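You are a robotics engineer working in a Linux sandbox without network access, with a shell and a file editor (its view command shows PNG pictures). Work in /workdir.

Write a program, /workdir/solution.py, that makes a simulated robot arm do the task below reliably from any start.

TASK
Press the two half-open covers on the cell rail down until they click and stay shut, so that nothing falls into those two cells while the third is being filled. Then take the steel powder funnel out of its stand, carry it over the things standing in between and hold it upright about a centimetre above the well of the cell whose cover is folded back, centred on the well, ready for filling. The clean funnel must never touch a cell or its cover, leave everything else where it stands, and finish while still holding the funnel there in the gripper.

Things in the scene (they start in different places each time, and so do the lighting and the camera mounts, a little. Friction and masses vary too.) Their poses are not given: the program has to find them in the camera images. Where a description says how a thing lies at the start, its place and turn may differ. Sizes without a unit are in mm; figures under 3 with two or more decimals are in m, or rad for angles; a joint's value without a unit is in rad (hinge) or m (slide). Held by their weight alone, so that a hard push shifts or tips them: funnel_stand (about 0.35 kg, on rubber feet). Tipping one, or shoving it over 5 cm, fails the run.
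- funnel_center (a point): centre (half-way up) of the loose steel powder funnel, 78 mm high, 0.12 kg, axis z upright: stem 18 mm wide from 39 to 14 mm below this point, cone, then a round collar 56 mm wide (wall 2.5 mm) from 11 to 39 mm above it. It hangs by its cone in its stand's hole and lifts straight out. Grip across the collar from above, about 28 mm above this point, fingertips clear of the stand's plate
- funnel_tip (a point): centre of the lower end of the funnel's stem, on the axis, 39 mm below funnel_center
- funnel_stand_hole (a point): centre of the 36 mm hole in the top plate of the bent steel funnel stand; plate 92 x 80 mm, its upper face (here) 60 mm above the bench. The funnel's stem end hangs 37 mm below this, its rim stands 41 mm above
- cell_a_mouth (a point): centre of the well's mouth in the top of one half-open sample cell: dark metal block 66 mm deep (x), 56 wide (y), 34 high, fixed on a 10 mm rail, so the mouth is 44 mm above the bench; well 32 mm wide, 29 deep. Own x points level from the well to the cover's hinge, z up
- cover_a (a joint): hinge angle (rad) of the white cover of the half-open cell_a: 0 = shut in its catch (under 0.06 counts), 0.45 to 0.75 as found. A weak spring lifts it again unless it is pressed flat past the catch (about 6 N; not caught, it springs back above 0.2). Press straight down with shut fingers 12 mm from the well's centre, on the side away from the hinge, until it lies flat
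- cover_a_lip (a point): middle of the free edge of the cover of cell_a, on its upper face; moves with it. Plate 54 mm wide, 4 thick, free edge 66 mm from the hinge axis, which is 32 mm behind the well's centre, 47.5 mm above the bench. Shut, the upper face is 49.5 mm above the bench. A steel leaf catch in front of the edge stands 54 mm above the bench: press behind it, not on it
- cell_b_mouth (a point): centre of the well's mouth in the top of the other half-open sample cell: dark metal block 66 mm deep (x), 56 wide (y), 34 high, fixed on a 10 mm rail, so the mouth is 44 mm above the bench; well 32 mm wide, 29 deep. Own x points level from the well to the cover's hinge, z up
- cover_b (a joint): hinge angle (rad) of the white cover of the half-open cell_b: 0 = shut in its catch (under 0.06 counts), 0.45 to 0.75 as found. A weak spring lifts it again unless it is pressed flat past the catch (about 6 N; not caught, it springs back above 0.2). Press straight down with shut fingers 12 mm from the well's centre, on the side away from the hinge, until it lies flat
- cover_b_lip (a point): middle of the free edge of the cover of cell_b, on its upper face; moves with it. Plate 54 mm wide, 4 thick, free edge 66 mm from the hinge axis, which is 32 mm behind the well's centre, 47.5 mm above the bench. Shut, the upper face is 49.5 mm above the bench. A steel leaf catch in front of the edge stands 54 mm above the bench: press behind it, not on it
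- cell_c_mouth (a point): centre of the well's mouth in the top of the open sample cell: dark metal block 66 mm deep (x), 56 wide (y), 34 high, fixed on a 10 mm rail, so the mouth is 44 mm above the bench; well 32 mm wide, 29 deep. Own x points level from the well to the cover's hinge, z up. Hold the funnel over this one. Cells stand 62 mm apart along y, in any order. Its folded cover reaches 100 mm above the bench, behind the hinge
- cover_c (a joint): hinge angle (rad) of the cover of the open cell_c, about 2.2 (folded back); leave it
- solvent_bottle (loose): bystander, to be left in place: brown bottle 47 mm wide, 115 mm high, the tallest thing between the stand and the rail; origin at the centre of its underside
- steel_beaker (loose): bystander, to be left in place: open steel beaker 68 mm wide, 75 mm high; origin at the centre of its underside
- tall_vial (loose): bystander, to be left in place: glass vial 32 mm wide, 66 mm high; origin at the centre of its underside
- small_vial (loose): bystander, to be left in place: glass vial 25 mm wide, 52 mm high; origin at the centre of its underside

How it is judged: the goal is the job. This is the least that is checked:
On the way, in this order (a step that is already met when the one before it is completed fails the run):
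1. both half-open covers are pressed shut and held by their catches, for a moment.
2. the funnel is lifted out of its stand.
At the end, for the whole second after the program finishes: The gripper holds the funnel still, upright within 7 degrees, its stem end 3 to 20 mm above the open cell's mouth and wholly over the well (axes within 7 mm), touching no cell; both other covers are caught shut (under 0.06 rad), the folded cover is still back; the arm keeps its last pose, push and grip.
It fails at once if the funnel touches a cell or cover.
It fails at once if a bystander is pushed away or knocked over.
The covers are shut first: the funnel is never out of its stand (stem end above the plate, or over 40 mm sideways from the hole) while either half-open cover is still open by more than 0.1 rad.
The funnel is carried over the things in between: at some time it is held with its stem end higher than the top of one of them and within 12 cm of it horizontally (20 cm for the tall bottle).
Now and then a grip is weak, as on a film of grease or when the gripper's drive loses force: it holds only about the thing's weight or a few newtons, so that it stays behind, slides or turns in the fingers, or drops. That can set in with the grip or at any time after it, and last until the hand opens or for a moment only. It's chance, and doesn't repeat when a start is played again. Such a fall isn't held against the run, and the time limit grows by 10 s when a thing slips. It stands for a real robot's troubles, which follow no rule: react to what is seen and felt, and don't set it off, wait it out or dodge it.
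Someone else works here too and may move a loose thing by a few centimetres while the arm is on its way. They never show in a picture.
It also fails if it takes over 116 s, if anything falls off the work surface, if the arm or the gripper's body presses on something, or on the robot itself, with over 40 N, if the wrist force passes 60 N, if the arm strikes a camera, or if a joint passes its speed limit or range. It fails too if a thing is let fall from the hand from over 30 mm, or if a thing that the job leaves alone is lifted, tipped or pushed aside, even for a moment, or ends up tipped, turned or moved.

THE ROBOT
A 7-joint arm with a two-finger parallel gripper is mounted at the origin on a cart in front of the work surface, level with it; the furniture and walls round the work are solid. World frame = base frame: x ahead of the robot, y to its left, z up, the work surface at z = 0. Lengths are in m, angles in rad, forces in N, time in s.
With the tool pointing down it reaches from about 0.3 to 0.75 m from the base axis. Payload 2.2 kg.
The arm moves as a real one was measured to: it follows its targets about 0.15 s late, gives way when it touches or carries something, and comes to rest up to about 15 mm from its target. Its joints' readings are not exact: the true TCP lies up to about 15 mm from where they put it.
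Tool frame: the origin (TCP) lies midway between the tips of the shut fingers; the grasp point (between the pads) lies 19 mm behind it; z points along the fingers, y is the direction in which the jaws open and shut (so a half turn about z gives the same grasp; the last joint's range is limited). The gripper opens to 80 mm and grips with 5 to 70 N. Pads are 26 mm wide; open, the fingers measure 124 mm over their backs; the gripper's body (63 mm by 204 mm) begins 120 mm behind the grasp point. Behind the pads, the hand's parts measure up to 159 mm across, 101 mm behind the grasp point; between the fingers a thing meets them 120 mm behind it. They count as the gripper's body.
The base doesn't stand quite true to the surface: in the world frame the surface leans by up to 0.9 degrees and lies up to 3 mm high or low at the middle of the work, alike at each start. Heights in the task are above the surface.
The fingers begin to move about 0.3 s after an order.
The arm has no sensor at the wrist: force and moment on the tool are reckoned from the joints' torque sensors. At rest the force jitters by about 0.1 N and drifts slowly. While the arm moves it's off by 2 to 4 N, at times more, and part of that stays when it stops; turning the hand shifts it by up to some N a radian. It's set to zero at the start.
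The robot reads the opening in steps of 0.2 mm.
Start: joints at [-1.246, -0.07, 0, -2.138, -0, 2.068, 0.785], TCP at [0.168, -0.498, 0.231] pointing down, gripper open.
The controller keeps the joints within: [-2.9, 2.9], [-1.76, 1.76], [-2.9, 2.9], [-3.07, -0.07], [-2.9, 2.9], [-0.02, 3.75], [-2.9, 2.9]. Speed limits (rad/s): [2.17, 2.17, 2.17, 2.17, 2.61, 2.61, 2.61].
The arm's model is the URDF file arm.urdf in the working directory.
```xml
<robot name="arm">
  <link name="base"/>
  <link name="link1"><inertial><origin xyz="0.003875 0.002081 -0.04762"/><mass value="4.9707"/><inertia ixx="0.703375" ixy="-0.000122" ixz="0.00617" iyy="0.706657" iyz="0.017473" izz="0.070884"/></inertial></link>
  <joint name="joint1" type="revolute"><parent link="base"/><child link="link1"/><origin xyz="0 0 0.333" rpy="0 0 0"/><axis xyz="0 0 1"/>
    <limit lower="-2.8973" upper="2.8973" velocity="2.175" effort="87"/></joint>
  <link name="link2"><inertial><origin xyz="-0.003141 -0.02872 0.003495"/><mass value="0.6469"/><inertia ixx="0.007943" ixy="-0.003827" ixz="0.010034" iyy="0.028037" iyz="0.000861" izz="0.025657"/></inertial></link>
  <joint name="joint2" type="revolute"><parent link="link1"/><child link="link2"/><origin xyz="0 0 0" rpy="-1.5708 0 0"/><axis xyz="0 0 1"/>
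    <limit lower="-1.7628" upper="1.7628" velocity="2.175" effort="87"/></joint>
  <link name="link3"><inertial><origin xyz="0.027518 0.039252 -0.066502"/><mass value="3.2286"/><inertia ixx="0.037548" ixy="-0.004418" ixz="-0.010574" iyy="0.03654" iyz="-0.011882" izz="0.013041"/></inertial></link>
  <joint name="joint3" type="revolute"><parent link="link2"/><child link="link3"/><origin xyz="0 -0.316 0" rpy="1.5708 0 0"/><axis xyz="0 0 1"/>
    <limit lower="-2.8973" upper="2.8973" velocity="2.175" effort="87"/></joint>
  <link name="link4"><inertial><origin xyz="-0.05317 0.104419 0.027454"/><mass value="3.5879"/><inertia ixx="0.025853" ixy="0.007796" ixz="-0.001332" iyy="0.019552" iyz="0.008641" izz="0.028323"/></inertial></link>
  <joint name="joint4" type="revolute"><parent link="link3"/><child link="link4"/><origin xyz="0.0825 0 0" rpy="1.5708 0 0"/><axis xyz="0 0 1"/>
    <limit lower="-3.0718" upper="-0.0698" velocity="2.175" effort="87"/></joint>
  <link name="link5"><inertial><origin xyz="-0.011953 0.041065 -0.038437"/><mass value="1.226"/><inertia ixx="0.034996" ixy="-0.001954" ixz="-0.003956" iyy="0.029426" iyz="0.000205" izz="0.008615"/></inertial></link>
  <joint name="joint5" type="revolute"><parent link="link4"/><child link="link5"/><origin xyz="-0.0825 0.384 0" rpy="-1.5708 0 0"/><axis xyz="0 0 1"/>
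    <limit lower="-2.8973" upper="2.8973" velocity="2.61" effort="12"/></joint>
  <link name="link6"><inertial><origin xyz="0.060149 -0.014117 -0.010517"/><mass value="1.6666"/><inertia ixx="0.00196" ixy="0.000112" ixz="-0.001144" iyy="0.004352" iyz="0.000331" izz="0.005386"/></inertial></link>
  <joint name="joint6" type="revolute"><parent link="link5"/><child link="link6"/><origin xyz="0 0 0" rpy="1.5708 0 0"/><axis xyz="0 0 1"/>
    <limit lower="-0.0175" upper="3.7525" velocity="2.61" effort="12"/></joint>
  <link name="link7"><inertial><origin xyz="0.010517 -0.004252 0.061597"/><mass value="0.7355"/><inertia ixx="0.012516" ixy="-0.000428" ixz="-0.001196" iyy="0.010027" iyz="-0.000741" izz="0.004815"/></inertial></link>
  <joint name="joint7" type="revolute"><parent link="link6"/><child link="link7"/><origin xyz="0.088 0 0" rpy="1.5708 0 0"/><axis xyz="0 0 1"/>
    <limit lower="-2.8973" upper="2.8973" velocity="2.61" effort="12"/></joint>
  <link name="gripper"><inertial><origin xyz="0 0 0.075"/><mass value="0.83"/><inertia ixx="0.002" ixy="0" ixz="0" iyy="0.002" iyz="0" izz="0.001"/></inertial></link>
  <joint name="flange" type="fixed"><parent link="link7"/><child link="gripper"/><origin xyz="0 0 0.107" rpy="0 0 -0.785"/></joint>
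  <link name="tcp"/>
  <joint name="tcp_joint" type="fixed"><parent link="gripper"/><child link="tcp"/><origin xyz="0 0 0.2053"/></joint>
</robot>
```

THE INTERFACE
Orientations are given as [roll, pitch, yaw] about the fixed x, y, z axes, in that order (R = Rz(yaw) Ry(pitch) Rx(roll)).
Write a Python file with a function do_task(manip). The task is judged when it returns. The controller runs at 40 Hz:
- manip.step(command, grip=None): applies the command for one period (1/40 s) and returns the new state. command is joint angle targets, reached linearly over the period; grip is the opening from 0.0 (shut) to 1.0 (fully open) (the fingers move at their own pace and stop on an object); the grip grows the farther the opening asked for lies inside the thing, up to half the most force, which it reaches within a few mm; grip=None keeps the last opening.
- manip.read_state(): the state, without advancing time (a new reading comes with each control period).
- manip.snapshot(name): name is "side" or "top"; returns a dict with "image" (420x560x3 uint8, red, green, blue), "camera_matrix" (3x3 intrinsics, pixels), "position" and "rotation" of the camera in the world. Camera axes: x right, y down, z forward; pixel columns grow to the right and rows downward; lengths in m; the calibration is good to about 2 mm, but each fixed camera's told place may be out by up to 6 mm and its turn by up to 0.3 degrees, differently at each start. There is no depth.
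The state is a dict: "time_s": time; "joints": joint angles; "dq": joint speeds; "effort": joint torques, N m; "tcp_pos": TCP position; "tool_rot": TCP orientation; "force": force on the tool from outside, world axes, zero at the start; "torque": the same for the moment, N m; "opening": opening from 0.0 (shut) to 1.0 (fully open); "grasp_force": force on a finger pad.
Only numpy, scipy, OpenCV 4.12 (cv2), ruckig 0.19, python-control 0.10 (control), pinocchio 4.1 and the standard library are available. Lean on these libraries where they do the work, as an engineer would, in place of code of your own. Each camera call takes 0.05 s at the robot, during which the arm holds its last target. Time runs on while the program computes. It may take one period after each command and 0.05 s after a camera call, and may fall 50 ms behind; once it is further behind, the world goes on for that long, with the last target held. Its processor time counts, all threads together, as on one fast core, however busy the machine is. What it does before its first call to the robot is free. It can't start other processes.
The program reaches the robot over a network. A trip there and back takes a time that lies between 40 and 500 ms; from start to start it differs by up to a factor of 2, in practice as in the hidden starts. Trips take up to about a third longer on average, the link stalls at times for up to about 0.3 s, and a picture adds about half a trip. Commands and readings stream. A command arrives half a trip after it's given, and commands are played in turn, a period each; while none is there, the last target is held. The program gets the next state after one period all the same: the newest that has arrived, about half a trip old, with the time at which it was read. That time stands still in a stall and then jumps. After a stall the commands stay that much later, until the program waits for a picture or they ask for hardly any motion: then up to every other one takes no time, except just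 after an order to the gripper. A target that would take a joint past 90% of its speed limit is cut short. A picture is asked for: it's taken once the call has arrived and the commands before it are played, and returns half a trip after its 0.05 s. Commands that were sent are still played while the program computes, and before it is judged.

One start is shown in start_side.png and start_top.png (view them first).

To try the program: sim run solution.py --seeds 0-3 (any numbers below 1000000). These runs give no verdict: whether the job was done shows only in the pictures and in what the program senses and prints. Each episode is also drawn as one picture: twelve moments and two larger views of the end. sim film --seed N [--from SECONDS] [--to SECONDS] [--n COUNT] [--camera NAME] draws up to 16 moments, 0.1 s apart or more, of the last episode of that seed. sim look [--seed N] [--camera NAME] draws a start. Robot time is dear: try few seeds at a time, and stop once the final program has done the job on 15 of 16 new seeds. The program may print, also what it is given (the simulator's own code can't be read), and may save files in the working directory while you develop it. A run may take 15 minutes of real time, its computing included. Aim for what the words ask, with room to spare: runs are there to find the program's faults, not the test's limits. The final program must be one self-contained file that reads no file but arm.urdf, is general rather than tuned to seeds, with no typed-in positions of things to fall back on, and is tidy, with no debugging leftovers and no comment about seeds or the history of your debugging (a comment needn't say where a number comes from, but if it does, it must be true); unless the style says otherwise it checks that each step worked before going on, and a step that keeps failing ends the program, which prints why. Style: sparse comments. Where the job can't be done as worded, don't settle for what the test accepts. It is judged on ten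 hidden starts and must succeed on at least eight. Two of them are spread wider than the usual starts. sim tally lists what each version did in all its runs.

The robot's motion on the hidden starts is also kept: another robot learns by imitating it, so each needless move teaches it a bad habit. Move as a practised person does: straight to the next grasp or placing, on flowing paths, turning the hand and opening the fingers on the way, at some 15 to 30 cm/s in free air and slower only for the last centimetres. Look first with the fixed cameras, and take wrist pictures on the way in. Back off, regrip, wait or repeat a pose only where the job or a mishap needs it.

View /workdir/start_side.png

View /workdir/start_top.png

```bash
cd /workdir; ls -la; sim --help; sim run --help; sim look --help; sim film --help; nproc; python3 -V
```

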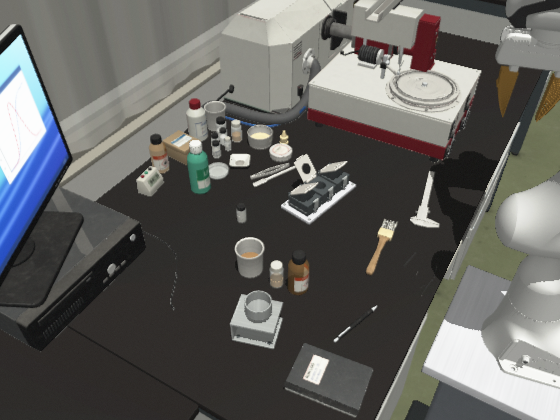

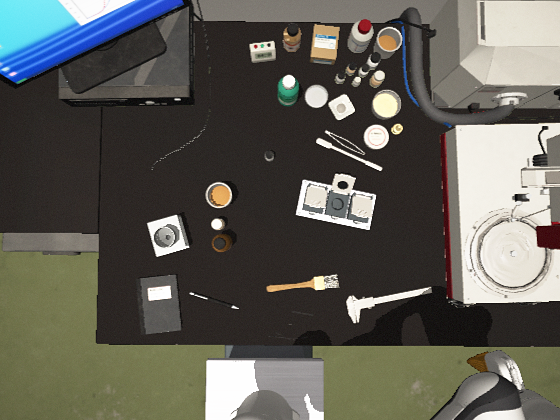

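```text
total 720
drwxr-xr-x  3 agent agent   4096 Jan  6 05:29 .
drwxr-xr-x 23 root  root    4096 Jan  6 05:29 ..
-rw-r--r--  1 agent agent   3568 Jan  1  1970 arm.urdf
drwxr-xr-x  2 agent agent   4096 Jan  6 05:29 pics
-rw-r--r--  1 agent agent 330335 Jan  1  1970 start_side.png
-rw-r--r--  1 agent agent 387349 Jan  1  1970 start_top.png
usage: sim [-h] {run,look,film,tally} ...

positional arguments:
  {run,look,film,tally}

options:
  -h, --help            show this help message and exit
usage: sim run [-h] [--seeds SEEDS] [--film] program

positional arguments:
  program

options:
  -h, --help     show this help message and exit
  --seeds SEEDS
  --film
usage: sim look [-h] [--seed SEED] [--camera CAMERA]

options:
  -h, --help       show this help message and exit
  --seed SEED
  --camera CAMERA
usage: sim film [-h] [--seed SEED] [--from START] [--to STOP] [--n N]
                [--camera CAMERA]

options:
  -h, --help       show this help message and exit
  --seed SEED
  --from START
  --to STOP
  --n N
  --camera CAMERA
4
Python 3.13.15
```

```bash
cd /workdir; sim look --seed 1; sim look --seed 2 --camera top; ls -la pics; sim tally; python3 -c "import cv2,scipy,numpy;print(numpy.__version__,scipy.__version__)"; pip list 2>/dev/null
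```

```bash
cd /workdir; python3 -c "
import cv2,numpy as np
t=cv2.imread('start_top.png');s=cv2.imread('start_side.png')
r=lambda a:cv2.resize(a,None,fx=6,fy=6,interpolation=cv2.INTER_CUBIC)
cv2.imwrite('/tmp/z.png',np.vstack([np.hstack([r(t[155:255,285:395]),r(t[175:275,135:245])]),np.hstack([r(s[140:240,265:375]),r(s[250:350,215:325])])]))"
```

View /tmp/z.png

```text
picture: /workdir/pics/look_1.png
picture: /workdir/pics/look_2.png
total 708
drwxr-xr-x 2 agent agent   4096 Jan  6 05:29 .
drwxr-xr-x 3 agent agent   4096 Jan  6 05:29 ..
-rw-r--r-- 1 agent agent 320370 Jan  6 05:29 look_1.png
-rw-r--r-- 1 agent agent 392615 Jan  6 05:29 look_2.png
no runs yet
2.3.5 1.16.1
```

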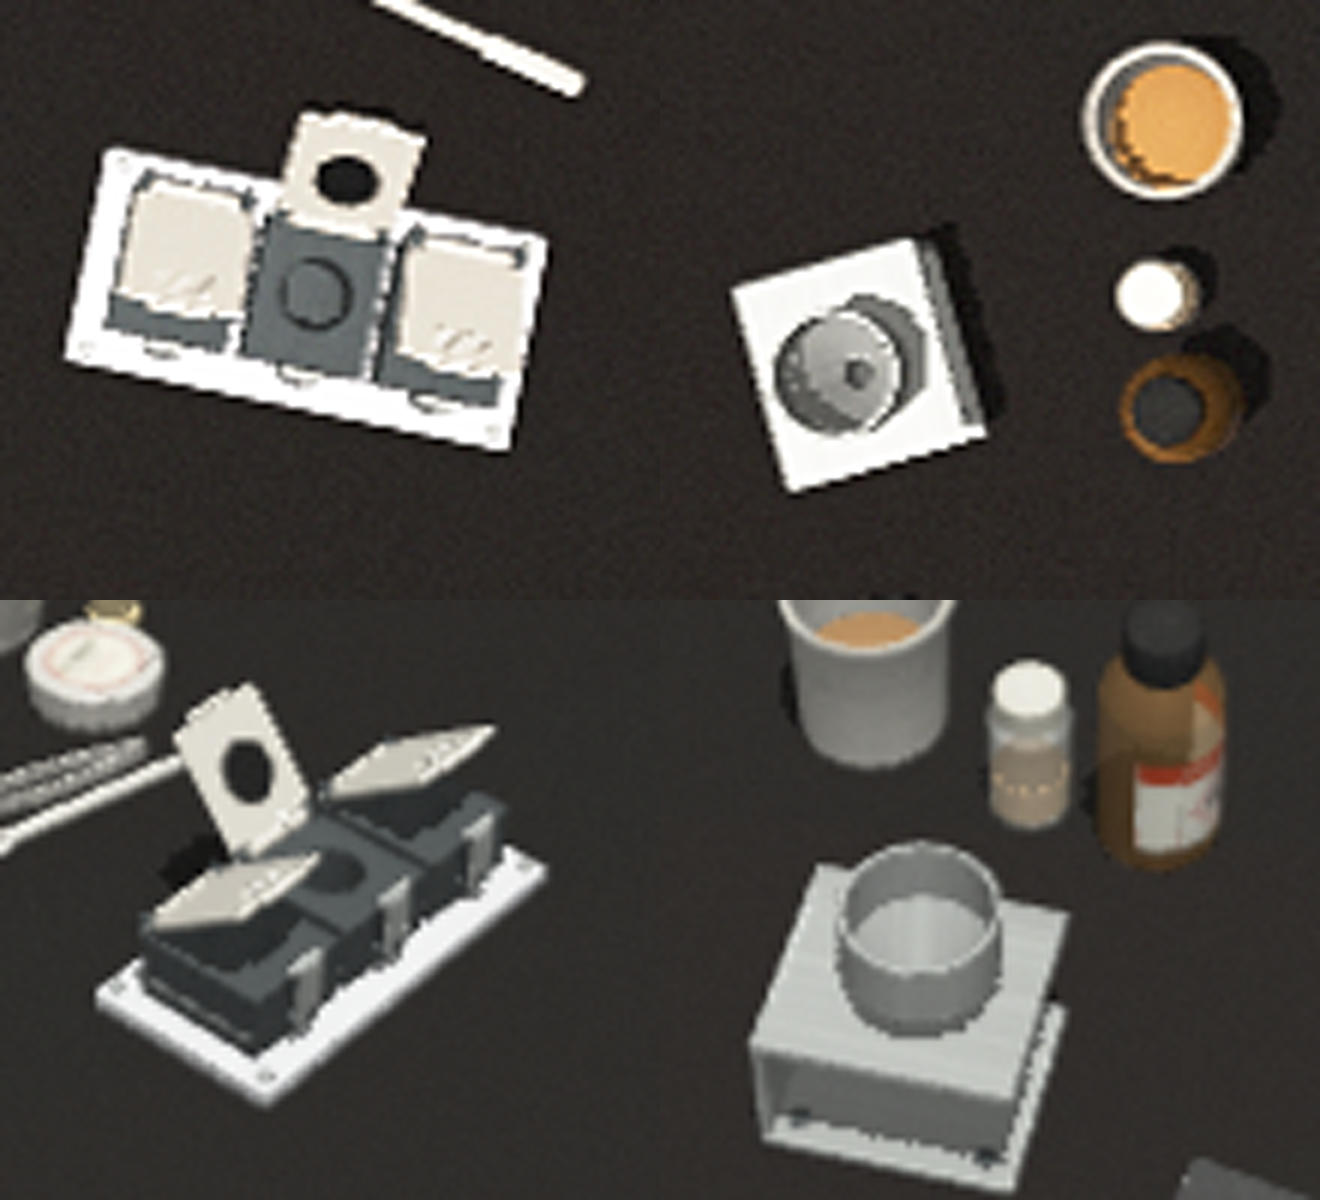

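```bash
cd /workdir; mkdir -p dev data; cat > dev/snap.py <<'E'
import pickle, time, os, numpy as np
def do_task(manip):
    s=manip.read_state()
    d={n:manip.snapshot(n) for n in("top","side")}
    s2=manip.step(s["joints"])
    d["state"]=s
    k=len([f for f in os.listdir("/workdir/data") if f.startswith("snap")])
    name="/workdir/data/snap_%d.pkl"%time.time_ns()
    pickle.dump(d,open(name,"wb"))
    print(name,s2["time_s"],s["tcp_pos"],s["tool_rot"])
    for n in("top","side"): print(n,np.round(d[n]["position"],3),np.round(d[n]["rotation"],3).tolist(),d[n]["camera_matrix"][0].tolist())
E
time sim run dev/snap.py --seeds 0-11; ls data pics
```

```text
seed 0: ran (2.38 s)
  peaks (forces smoothed over 0.04 s; joint_speed as a share of its limit): {'wrist_N': 0.08, 'joint_speed': 0.0}
  printed:
    /workdir/data/snap_1799213396617144729.pkl 0.8083 [ 0.16730239 -0.49685006  0.23056471] [ 3.14159187e+00  1.18126144e-03 -1.24600536e+00]
    top [ 0.519 -0.011  1.396] [-3.093, 0.002, -1.568] [512.5979519750982, 0.0, 282.1783253114779]
    side [0.114 0.831 0.981] [-2.315, -0.0, -2.665] [539.5442675156493, 0.0, 285.673421820627]
seed 1: ran (2.07 s)
  peaks (forces smoothed over 0.04 s; joint_speed as a share of its limit): {'wrist_N': 0.08, 'joint_speed': 0.0}
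  printed:
    /workdir/data/snap_1799213395158987416.pkl 0.5667 [ 0.16730224 -0.49685223  0.23056012] [-3.14159119e+00  1.17652705e-03 -1.24599599e+00]
    top [ 0.519 -0.022  1.391] [-3.117, -0.003, -1.59] [512.5979519750982, 0.0, 282.1783253114779]
    side [0.132 0.836 1.004] [-2.331, -0.006, -2.684] [539.5442675156493, 0.0, 285.673421820627]
seed 2: ran (2.18 s)
  peaks (forces smoothed over 0.04 s; joint_speed as a share of its limit): {'wrist_N': 0.07, 'joint_speed': 0.0}
  printed:
    /workdir/data/snap_1799213395274817489.pkl 0.675 [ 0.16730834 -0.49685446  0.23056316] [ 3.14158765e+00  1.16574261e-03 -1.24598411e+00]
    top [ 0.505 -0.029  1.42 ] [-3.095, 0.007, -1.6] [512.5979519750982, 0.0, 282.1783253114779]
    side [0.137 0.831 0.999] [-2.331, 0.009, -2.658] [539.5442675156493, 0.0, 285.673421820627]
seed 3: ran (2.38 s)
  peaks (forces smoothed over 0.04 s; joint_speed as a share of its limit): {'wrist_N': 0.08, 'joint_speed': 0.0}
  printed:
    /workdir/data/snap_1799213396536101394.pkl 0.7917 [ 0.16730462 -0.49685268  0.23056268] [-3.14158340e+00  1.17389723e-03 -1.24600634e+00]
    top [ 0.521 -0.03   1.415] [-3.11, 0.006, -1.583] [512.5979519750982, 0.0, 282.1783253114779]
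    side [0.114 0.828 0.996] [-2.334, -0.033, -2.61] [539.5442675156493, 0.0, 285.673421820627]
seed 4: ran (2.33 s)
  peaks (forces smoothed over 0.04 s; joint_speed as a share of its limit): {'wrist_N': 0.08, 'joint_speed': 0.0}
  printed:
    /workdir/data/snap_1799213404203773437.pkl 0.7667 [ 0.16730543 -0.49685445  0.23056441] [-3.14159016e+00  1.17037246e-03 -1.24598512e+00]
    top [ 0.521 -0.023  1.388] [-3.09, -0.004, -1.604] [512.5979519750982, 0.0, 282.1783253114779]
    side [0.121 0.837 1.005] [-2.315, -0.03, -2.63] [539.5442675156493, 0.0, 285.673421820627]
seed 5: ran (2.67 s)
  peaks (forces smoothed over 0.04 s; joint_speed as a share of its limit): {'wrist_N': 0.09, 'joint_speed': 0.0}
  printed:
    /workdir/data/snap_1799213404720902526.pkl 1.0333 [ 0.16730295 -0.49684663  0.23056031] [-3.14158896e+00  1.18666356e-03 -1.24598403e+00]
    top [ 0.496 -0.023  1.418] [-3.084, 0.0, -1.591] [512.5979519750982, 0.0, 282.1783253114779]
    side [0.143 0.825 0.99 ] [-2.343, 0.006, -2.677] [539.5442675156493, 0.0, 285.673421820627]
seed 6: ran (2.13 s)
  peaks (forces smoothed over 0.04 s; joint_speed as a share of its limit): {'wrist_N': 0.09, 'joint_speed': 0.0}
  printed:
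    /workdir/data/snap_1799213404887665316.pkl 0.625 [ 0.16729789 -0.4968569   0.23056556] [ 3.14158603e+00  1.16250465e-03 -1.24599978e+00]
    top [ 0.504 -0.042  1.419] [-3.098, 0.007, -1.547] [512.5979519750982, 0.0, 282.1783253114779]
    side [0.118 0.826 1.005] [-2.344, -0.01, -2.636] [539.5442675156493, 0.0, 285.673421820627]
seed 7: ran (2.06 s)
  peaks (forces smoothed over 0.04 s; joint_speed as a share of its limit): {'wrist_N': 0.09, 'joint_speed': 0.0}
  printed:
    /workdir/data/snap_1799213405400895806.pkl 0.5917 [ 0.16729778 -0.49684719  0.23055564] [-3.14158989e+00  1.19411917e-03 -1.24600349e+00]
    top [ 0.52  -0.013  1.388] [-3.111, -0.024, -1.586] [512.5979519750982, 0.0, 282.1783253114779]
    side [0.116 0.812 0.975] [-2.319, -0.027, -2.623] [539.5442675156493, 0.0, 285.673421820627]
seed 8: ran (2.46 s)
  peaks (forces smoothed over 0.04 s; joint_speed as a share of its limit): {'wrist_N': 0.07, 'joint_speed': 0.0}
  printed:
    /workdir/data/snap_1799213412776650216.pkl 0.8667 [ 0.16730032 -0.49685954  0.23056712] [-3.14158529e+00  1.15703249e-03 -1.24601686e+00]
    top [ 0.495 -0.017  1.41 ] [-3.08, -0.01, -1.6] [512.5979519750982, 0.0, 282.1783253114779]
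    side [0.143 0.839 0.998] [-2.328, -0.001, -2.669] [539.5442675156493, 0.0, 285.673421820627]
seed 9: ran (2.21 s)
  peaks (forces smoothed over 0.04 s; joint_speed as a share of its limit): {'wrist_N': 0.08, 'joint_speed': 0.0}
  printed:
    /workdir/data/snap_1799213413063198559.pkl 0.65 [ 0.16731231 -0.49685787  0.23057303] [ 3.14158559e+00  1.14919011e-03 -1.24597690e+00]
    top [ 0.493 -0.028  1.415] [-3.081, 0.016, -1.561] [512.5979519750982, 0.0, 282.1783253114779]
    side [0.133 0.811 0.988] [-2.344, -0.025, -2.615] [539.5442675156493, 0.0, 285.673421820627]
seed 10: ran (2.21 s)
  peaks (forces smoothed over 0.04 s; joint_speed as a share of its limit): {'wrist_N': 0.07, 'joint_speed': 0.0}
  printed:
    /workdir/data/snap_1799213413160218253.pkl 0.6833 [ 0.1673034  -0.49685259  0.23056036] [-3.14158842e+00  1.18223748e-03 -1.24599414e+00]
    top [ 0.508 -0.027  1.422] [-3.099, -0.01, -1.6] [512.5979519750982, 0.0, 282.1783253114779]
    side [0.129 0.851 0.981] [-2.318, -0.033, -2.646] [539.5442675156493, 0.0, 285.673421820627]
seed 11: ran (2.51 s)
  peaks (forces smoothed over 0.04 s; joint_speed as a share of its limit): {'wrist_N': 0.09, 'joint_speed': 0.0}
  printed:
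    /workdir/data/snap_1799213414431174467.pkl 0.9083 [ 0.16730178 -0.49684938  0.23055652] [-3.14158764e+00  1.18016860e-03 -1.24600001e+00]
    top [ 0.496 -0.025  1.389] [-3.074, 0.003, -1.561] [512.5979519750982, 0.0, 282.1783253114779]
    side [0.12  0.828 0.986] [-2.321, -0.022, -2.62] [539.5442675156493, 0.0, 285.673421820627]
seed 0 drawn, picture: /workdir/pics/film_12_0.png
seed 1 drawn, picture: /workdir/pics/film_12_1.png
seed 2 drawn, picture: /workdir/pics/film_12_2.png
seed 3 drawn, picture: /workdir/pics/film_12_3.png
seed 4 drawn, picture: /workdir/pics/film_12_4.png
seed 5 drawn, picture: /workdir/pics/film_12_5.png
seed 6 drawn, picture: /workdir/pics/film_12_6.png
seed 7 drawn, picture: /workdir/pics/film_12_7.png
seed 8 drawn, picture: /workdir/pics/film_12_8.png
seed 9 drawn, picture: /workdir/pics/film_12_9.png
seed 10 drawn, picture: /workdir/pics/film_12_10.png
seed 11 drawn, picture: /workdir/pics/film_12_11.png
12 run
data:
snap_1799213395158987416.pkl
snap_1799213395274817489.pkl
snap_1799213396536101394.pkl
snap_1799213396617144729.pkl
snap_1799213404203773437.pkl
snap_1799213404720902526.pkl
snap_1799213404887665316.pkl
snap_1799213405400895806.pkl
snap_1799213412776650216.pkl
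snap_1799213413063198559.pkl
snap_1799213413160218253.pkl
snap_1799213414431174467.pkl

pics:
film_12_0.png
film_12_1.png
film_12_10.png
film_12_11.png
film_12_2.png
film_12_3.png
film_12_4.png
film_12_5.png
film_12_6.png
film_12_7.png
film_12_8.png
film_12_9.png
look_1.png
look_2.png

real	0m49.749s
user	0m0.021s
sys	0m0.008s
```

```bash
cd /workdir; python3 - <<'E'
import glob,pickle,cv2,numpy as np,os
fs=sorted(glob.glob('data/snap_*'))
for f,s in zip(fs,[1,2,3,0,4,5,6,7,8,9,10,11]): os.rename(f,'data/s%02d.pkl'%s)
D=[pickle.load(open(f,'rb')) for f in sorted(glob.glob('data/s*.pkl'))]
print(D[0]['top']['camera_matrix'],D[0]['side']['camera_matrix'],D[0]['state'])
for n in('top','side'):
    im=[d[n]['image'][...,::-1] for d in D]
    cv2.imwrite('/tmp/%s.png'%n,np.vstack([np.hstack(im[i*3:i*3+3]) for i in range(4)]))
E
```

View /tmp/top.png

View /tmp/side.png

View /workdir/pics/film_12_0.png

```text
[[512.59795198   0.         282.17832531]
 [  0.         512.59795198 202.42057404]
 [  0.           0.           1.        ]] [[539.54426752   0.         285.67342182]
 [  0.         539.54426752 210.72435618]
 [  0.           0.           1.        ]] {'time_s': 0.0, 'joints': array([-1.24600536e+00, -7.09100848e-02,  1.01686894e-05, -2.14007025e+00,
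       -6.30677881e-08,  2.06797890e+00,  7.85010173e-01]), 'dq': array([-0.00228466, -0.00171423, -0.00204394, -0.00080843,  0.00101047,
        0.00424247,  0.00042855]), 'effort': array([  0.31297156, -27.62395143,   0.30176383,  23.00291412,
         0.5762158 ,   2.47808871,   0.09504929]), 'tcp_pos': array([ 0.16730239, -0.49685006,  0.23056471]), 'tool_rot': array([ 3.14159187e+00,  1.18126144e-03, -1.24600536e+00]), 'force': array([0., 0., 0.]), 'torque': array([-0.0016986 , -0.00109872, -0.00255496]), 'grasp_force': 0.0, 'opening': 1.0004347826086957}
```

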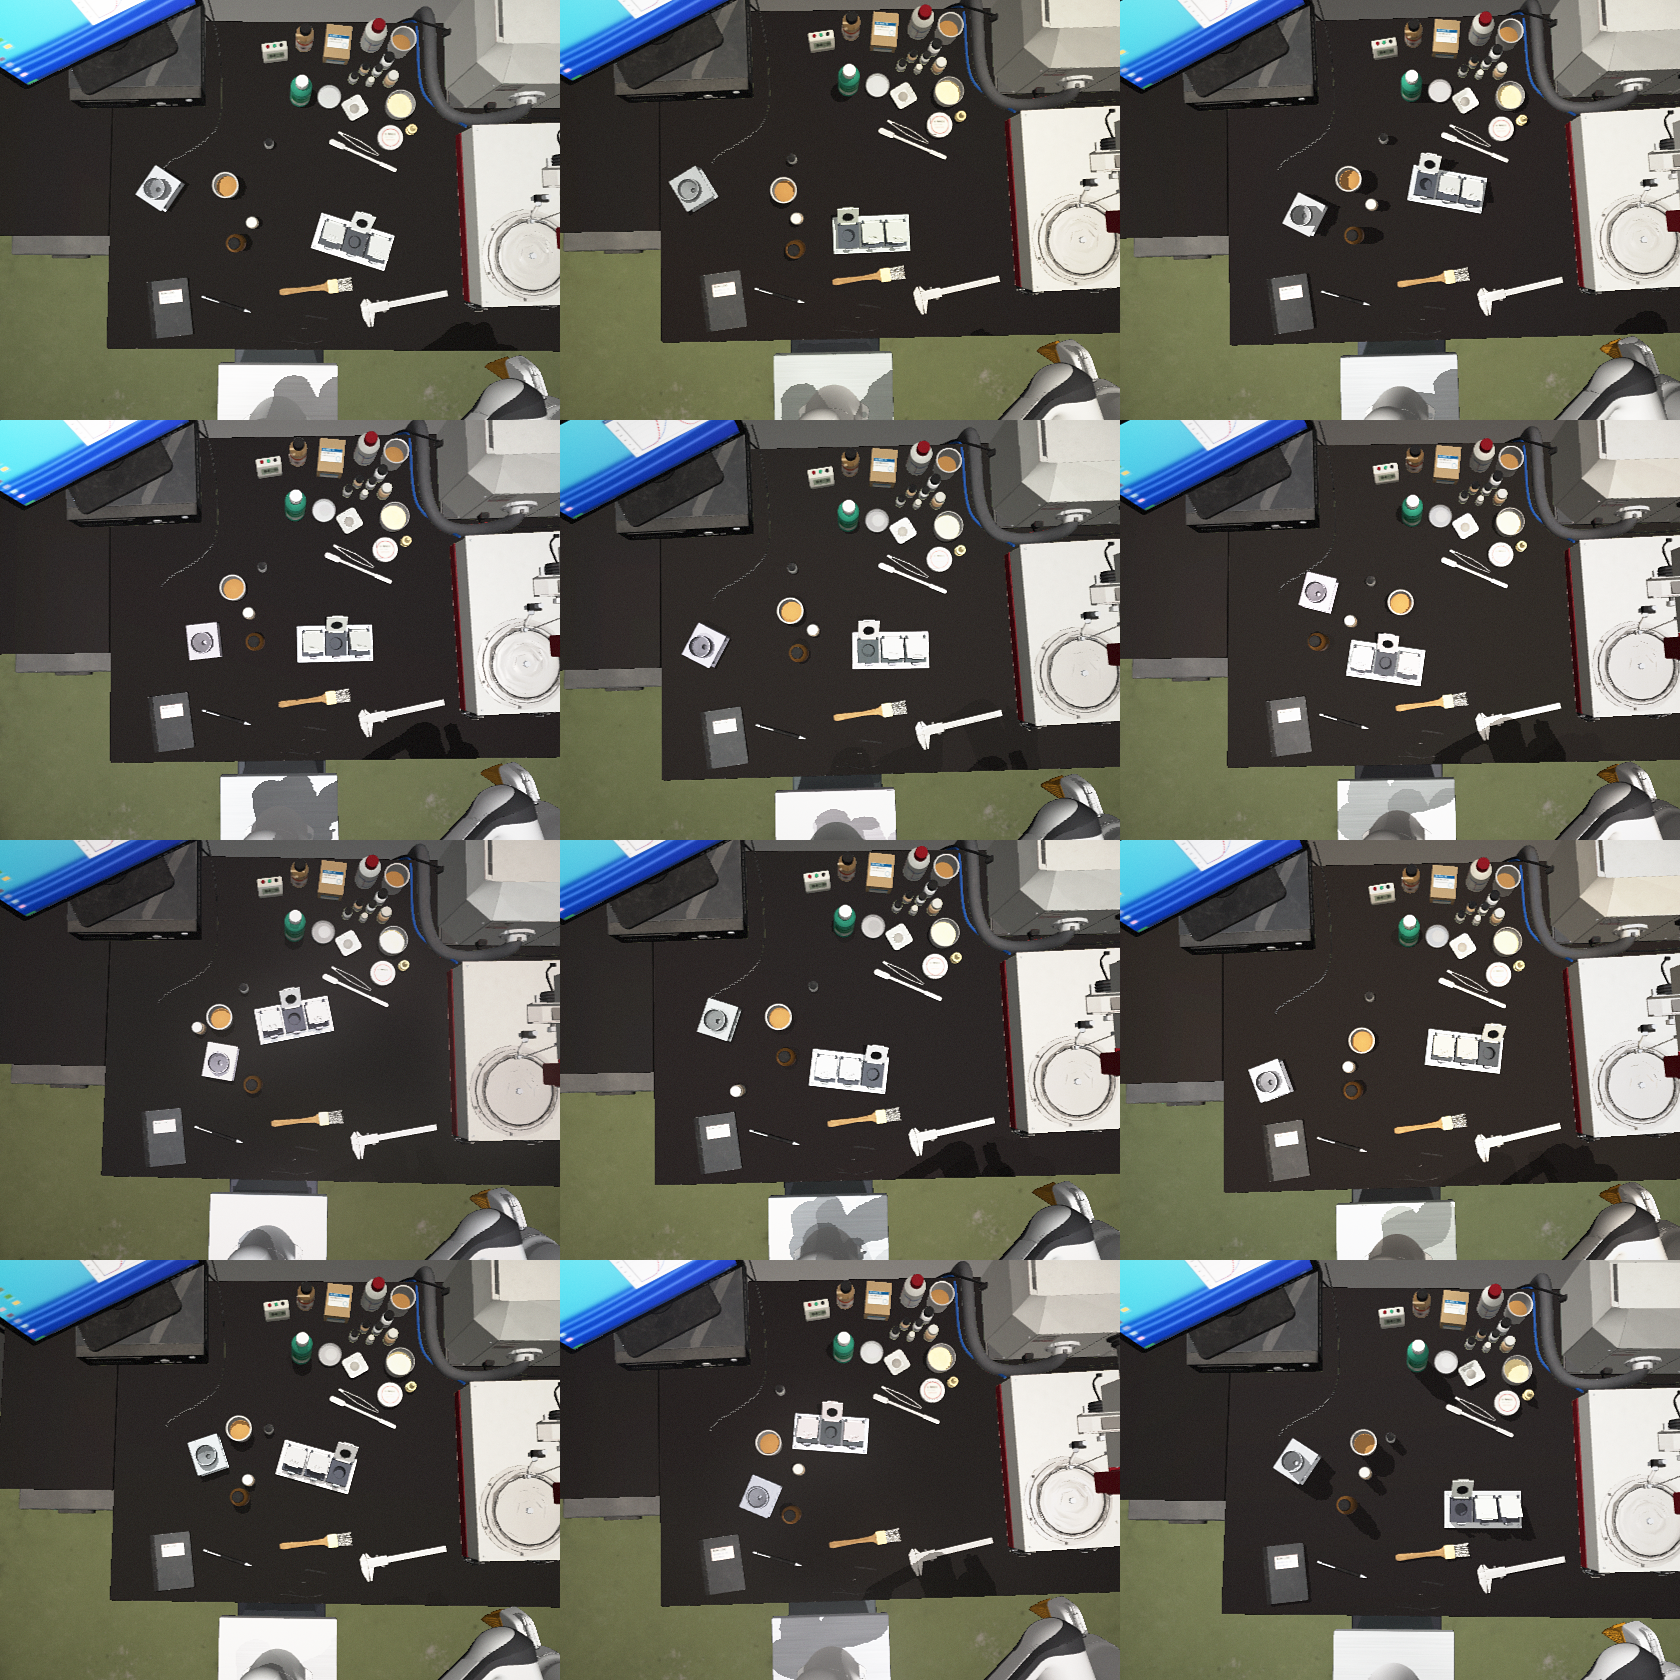

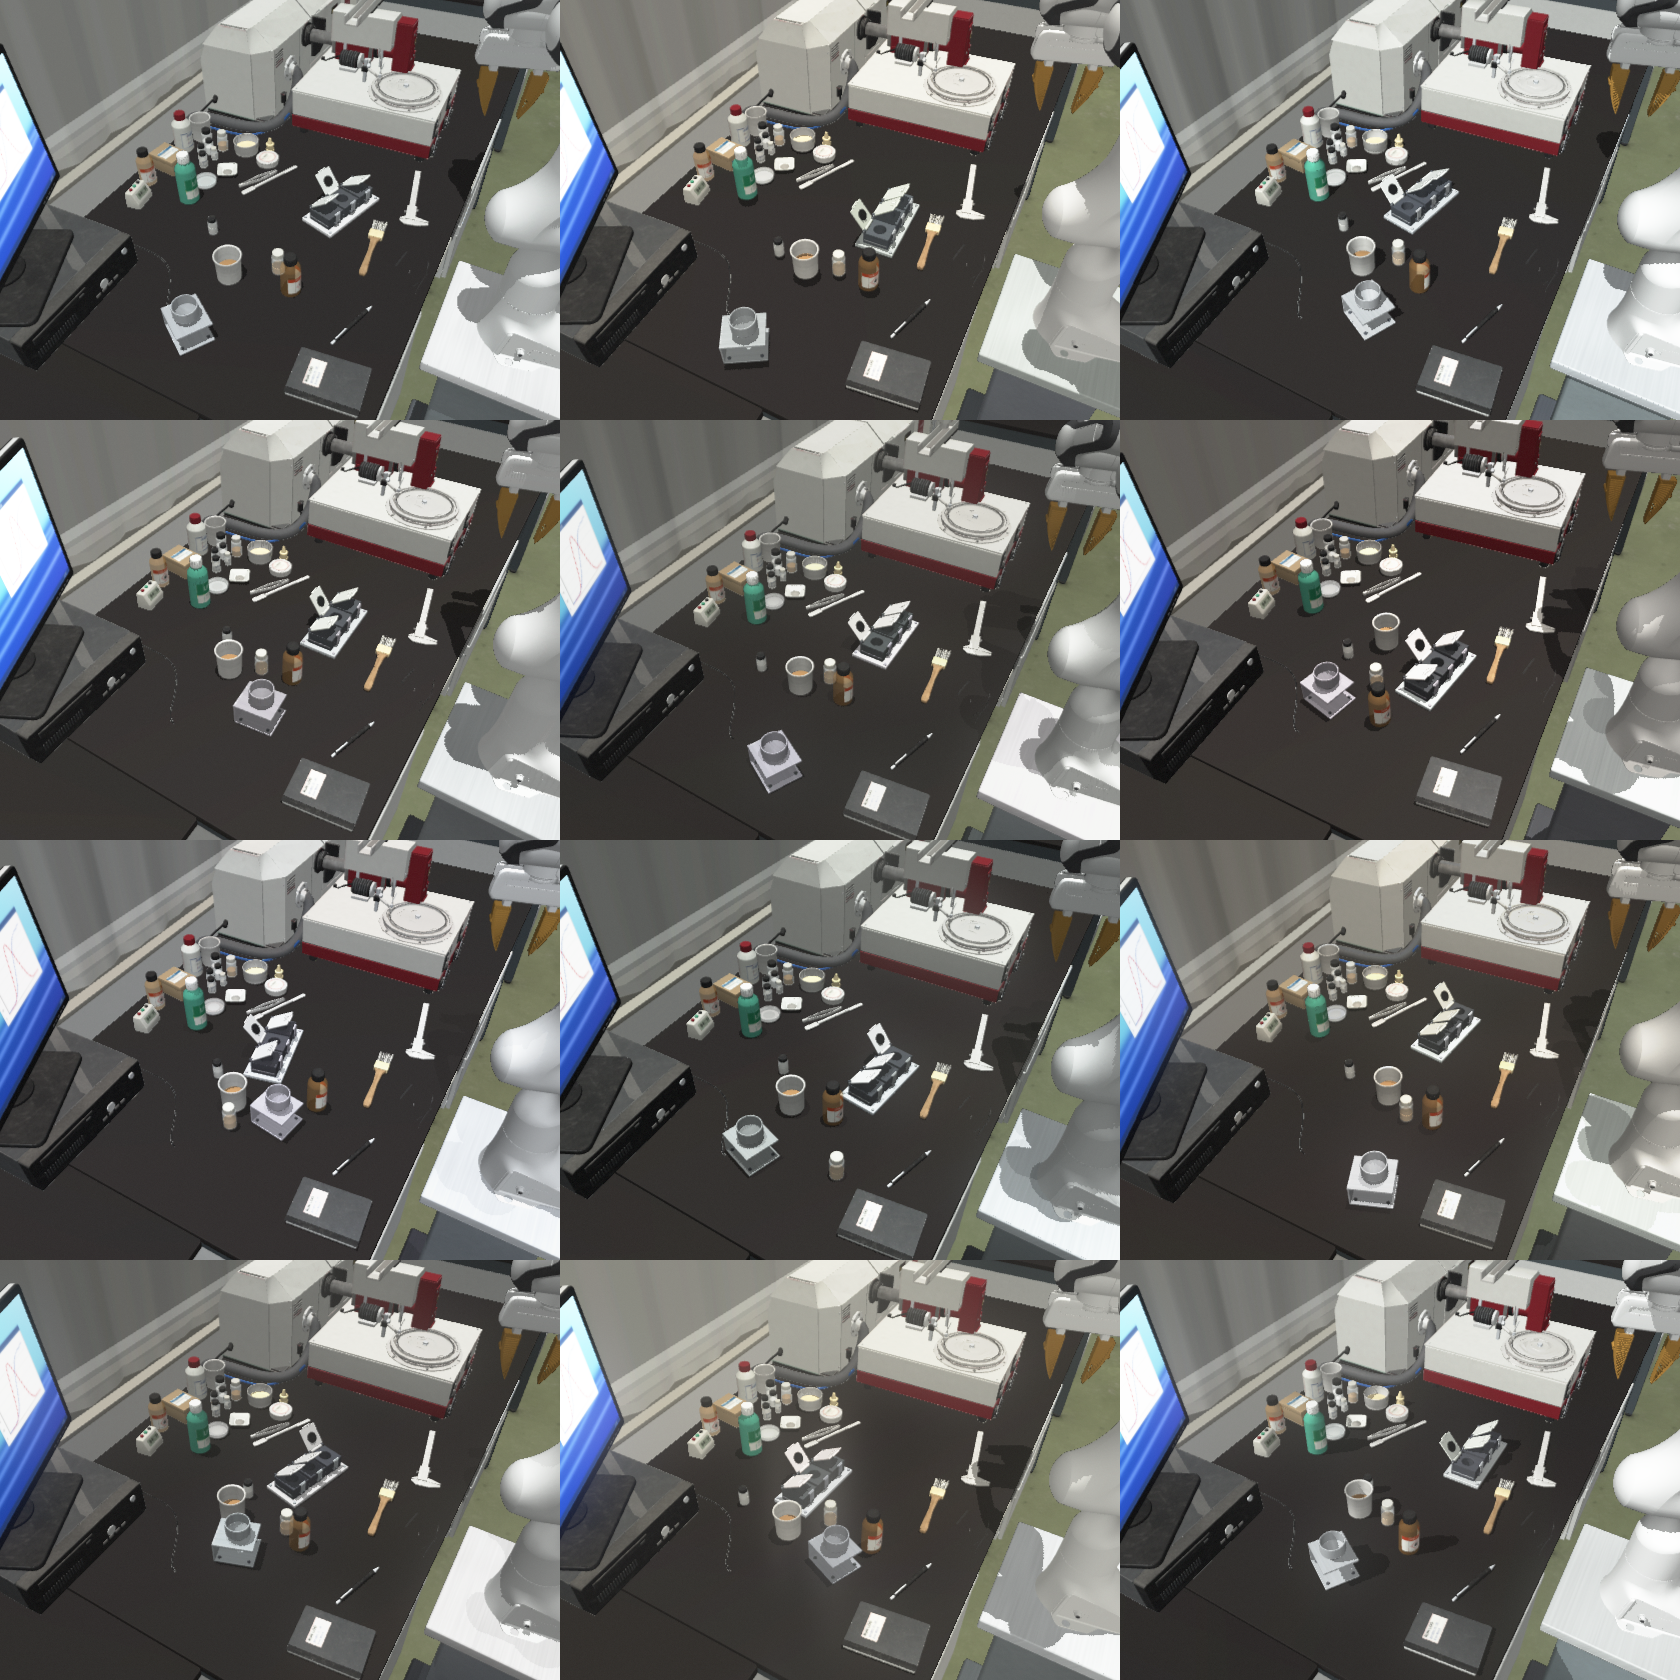

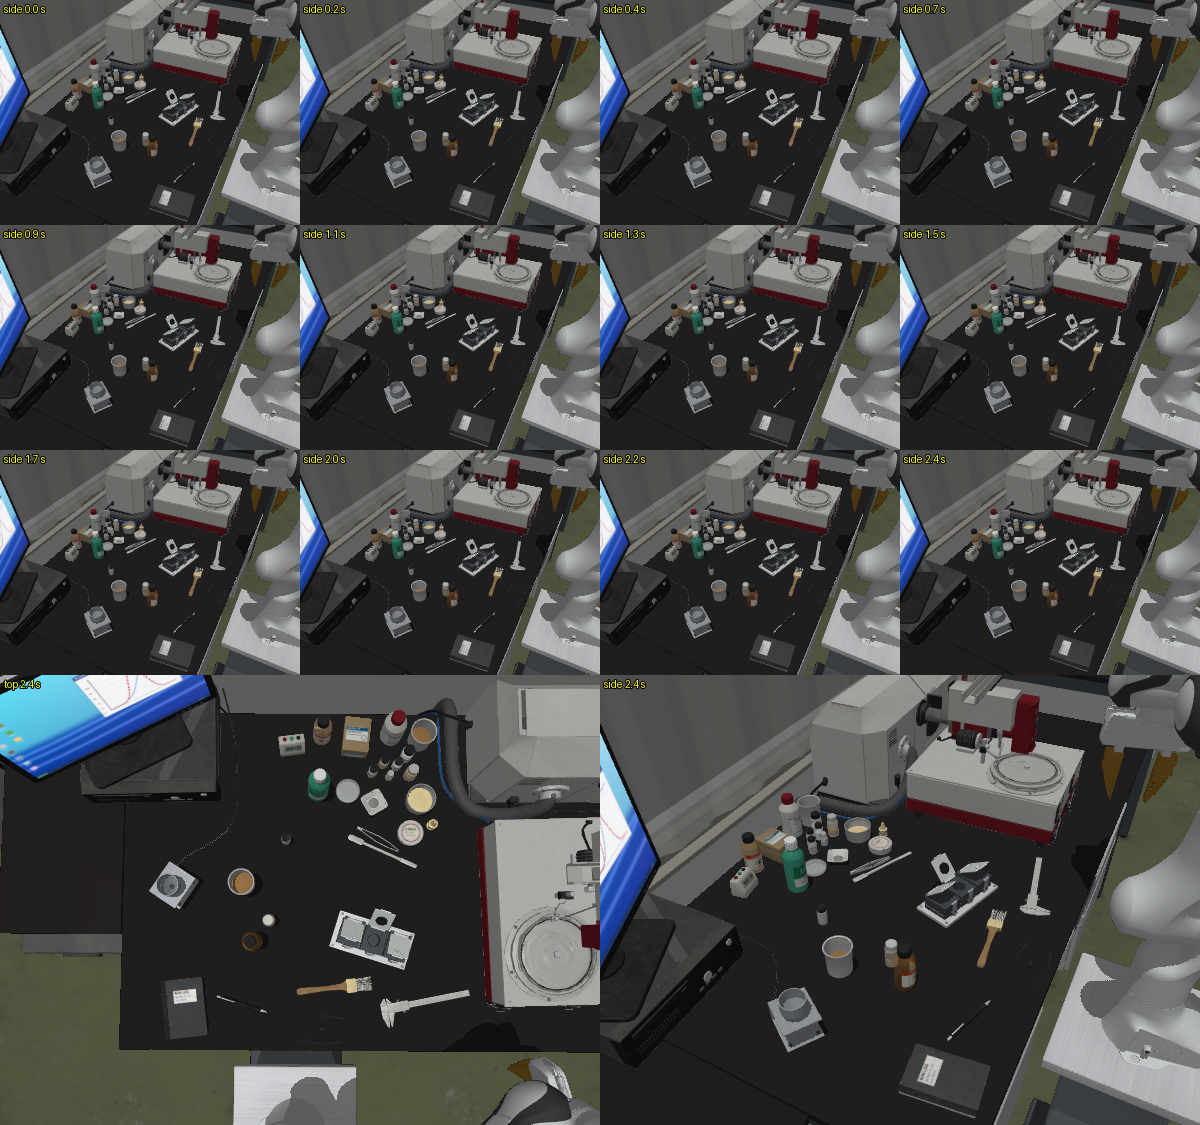

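```bash
cd /workdir; cat > dev/geo.py <<'E'
import glob,pickle,cv2,numpy as np
from scipy.spatial.transform import Rotation as Rot
D=[pickle.load(open(f,'rb')) for f in sorted(glob.glob('data/s??.pkl'))]
def proj(s,P):
    R=Rot.from_euler('xyz',s['rotation']).as_matrix(); q=(P-s['position'])@R@s['camera_matrix'].T
    return q[...,:2]/q[...,2:]
def back(s,uv,z):
    R=Rot.from_euler('xyz',s['rotation']).as_matrix(); d=np.c_[uv,np.ones(len(uv))]@np.linalg.inv(s['camera_matrix']).T@R.T
    return s['position']+d*((z-s['position'][2])/d[:,2:])
def ortho(s,c,yaw,z,half=.13,res=.0004):
    g=np.arange(half,-half,-res);X,Y=np.meshgrid(g,g,indexing='ij')
    P=np.stack([c[0]+X*np.cos(yaw)-Y*np.sin(yaw),c[1]+X*np.sin(yaw)+Y*np.cos(yaw),0*X+z],-1)
    uv=proj(s,P).astype('f4'); return cv2.remap(s['image'],uv[...,0],uv[...,1],cv2.INTER_CUBIC)
if __name__=='__main__':
  out=[];side=[];st=[]
  for i,d in enumerate(D):
    s=d['top'];g=s['image'].min(2)
    cs,_=cv2.findContours((g>130).astype('u1'),cv2.RETR_EXTERNAL,cv2.CHAIN_APPROX_NONE)
    for c in cs:
        P=back(s,c[:,0].astype(float),.01)[:,:2]
        (x,y),(w,h),a=cv2.minAreaRect((P*1000).astype('f4'))
        if 300<x<700 and -300<y<450 and min(w,h)>70:
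            print(i,np.round([x,y,w,h,a],1))
            u,v=proj(d['side'],np.array([x/1e3,y/1e3,.04])).astype(int)
            z=lambda a:cv2.resize(a,None,fx=5,fy=5,interpolation=cv2.INTER_NEAREST)
            if max(w,h)>170:
                side.append(z(d['side']['image'][v-50:v+40,u-52:u+52]))
                u,v=proj(s,np.array([x/1e3,y/1e3,.04])).astype(int)
                out.append(z(s['image'][v-35:v+35,u-52:u+52]))
  cv2.imwrite('/tmp/a.png',np.vstack([np.hstack(side[i*3:i*3+3]) for i in range(3)])[...,::-1])
  cv2.imwrite('/tmp/b.png',np.vstack([np.hstack(out[i*3:i*3+3]) for i in range(3)])[...,::-1])
E
python3 dev/geo.py
```

View /tmp/a.png

View /tmp/b.png

```text
0 [ 498.9 -203.7  208.6  134.8   72.7]
0 [623.2 324.3  94.8  96.7  56.7]
1 [ 479.1 -101.5  124.1  206.5    1.2]
1 [596.8 374.2 104.1  93.2  30.5]
2 [545.  248.8  91.5  96.2  62.2]
2 [ 624.5 -149.1  206.8  139.2   77.8]
3 [518.5 195.5  96.7  88.    6. ]
3 [ 519.6 -163.8  124.2  207.5    0.7]
4 [539.9 338.3  94.8  96.5  60.6]
4 [ 529.2 -157.7  204.5  128.8   88.1]
5 [482.3  21.4 207.  129.9  80.7]
5 [664.8 205.3  93.4  98.   74.9]
6 [510.3 137.5  89.8  95.7  81.9]
6 [648.7 -56.7 139.9 207.   12.2]
7 [499.4 -64.  207.1 127.9  82.7]
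7 [629.9 287.5  83.7  96.2  71.3]
8 [488.2 327.8  99.6  95.5  19.6]
8 [ 569.9 -204.1  209.8  135.4   81.5]
9 [ 586.  -101.9  206.8  136.1   75. ]
9 [597.9 200.5  99.9  89.5  18.8]
10 [481.8 184.7  88.5  95.7  65.7]
10 [670.1 -14.5 206.6 139.6  84.3]
11 [ 482.2 -236.7  128.3  209.     0.6]
11 [588.3 265.8  93.5  96.8  57.4]
```

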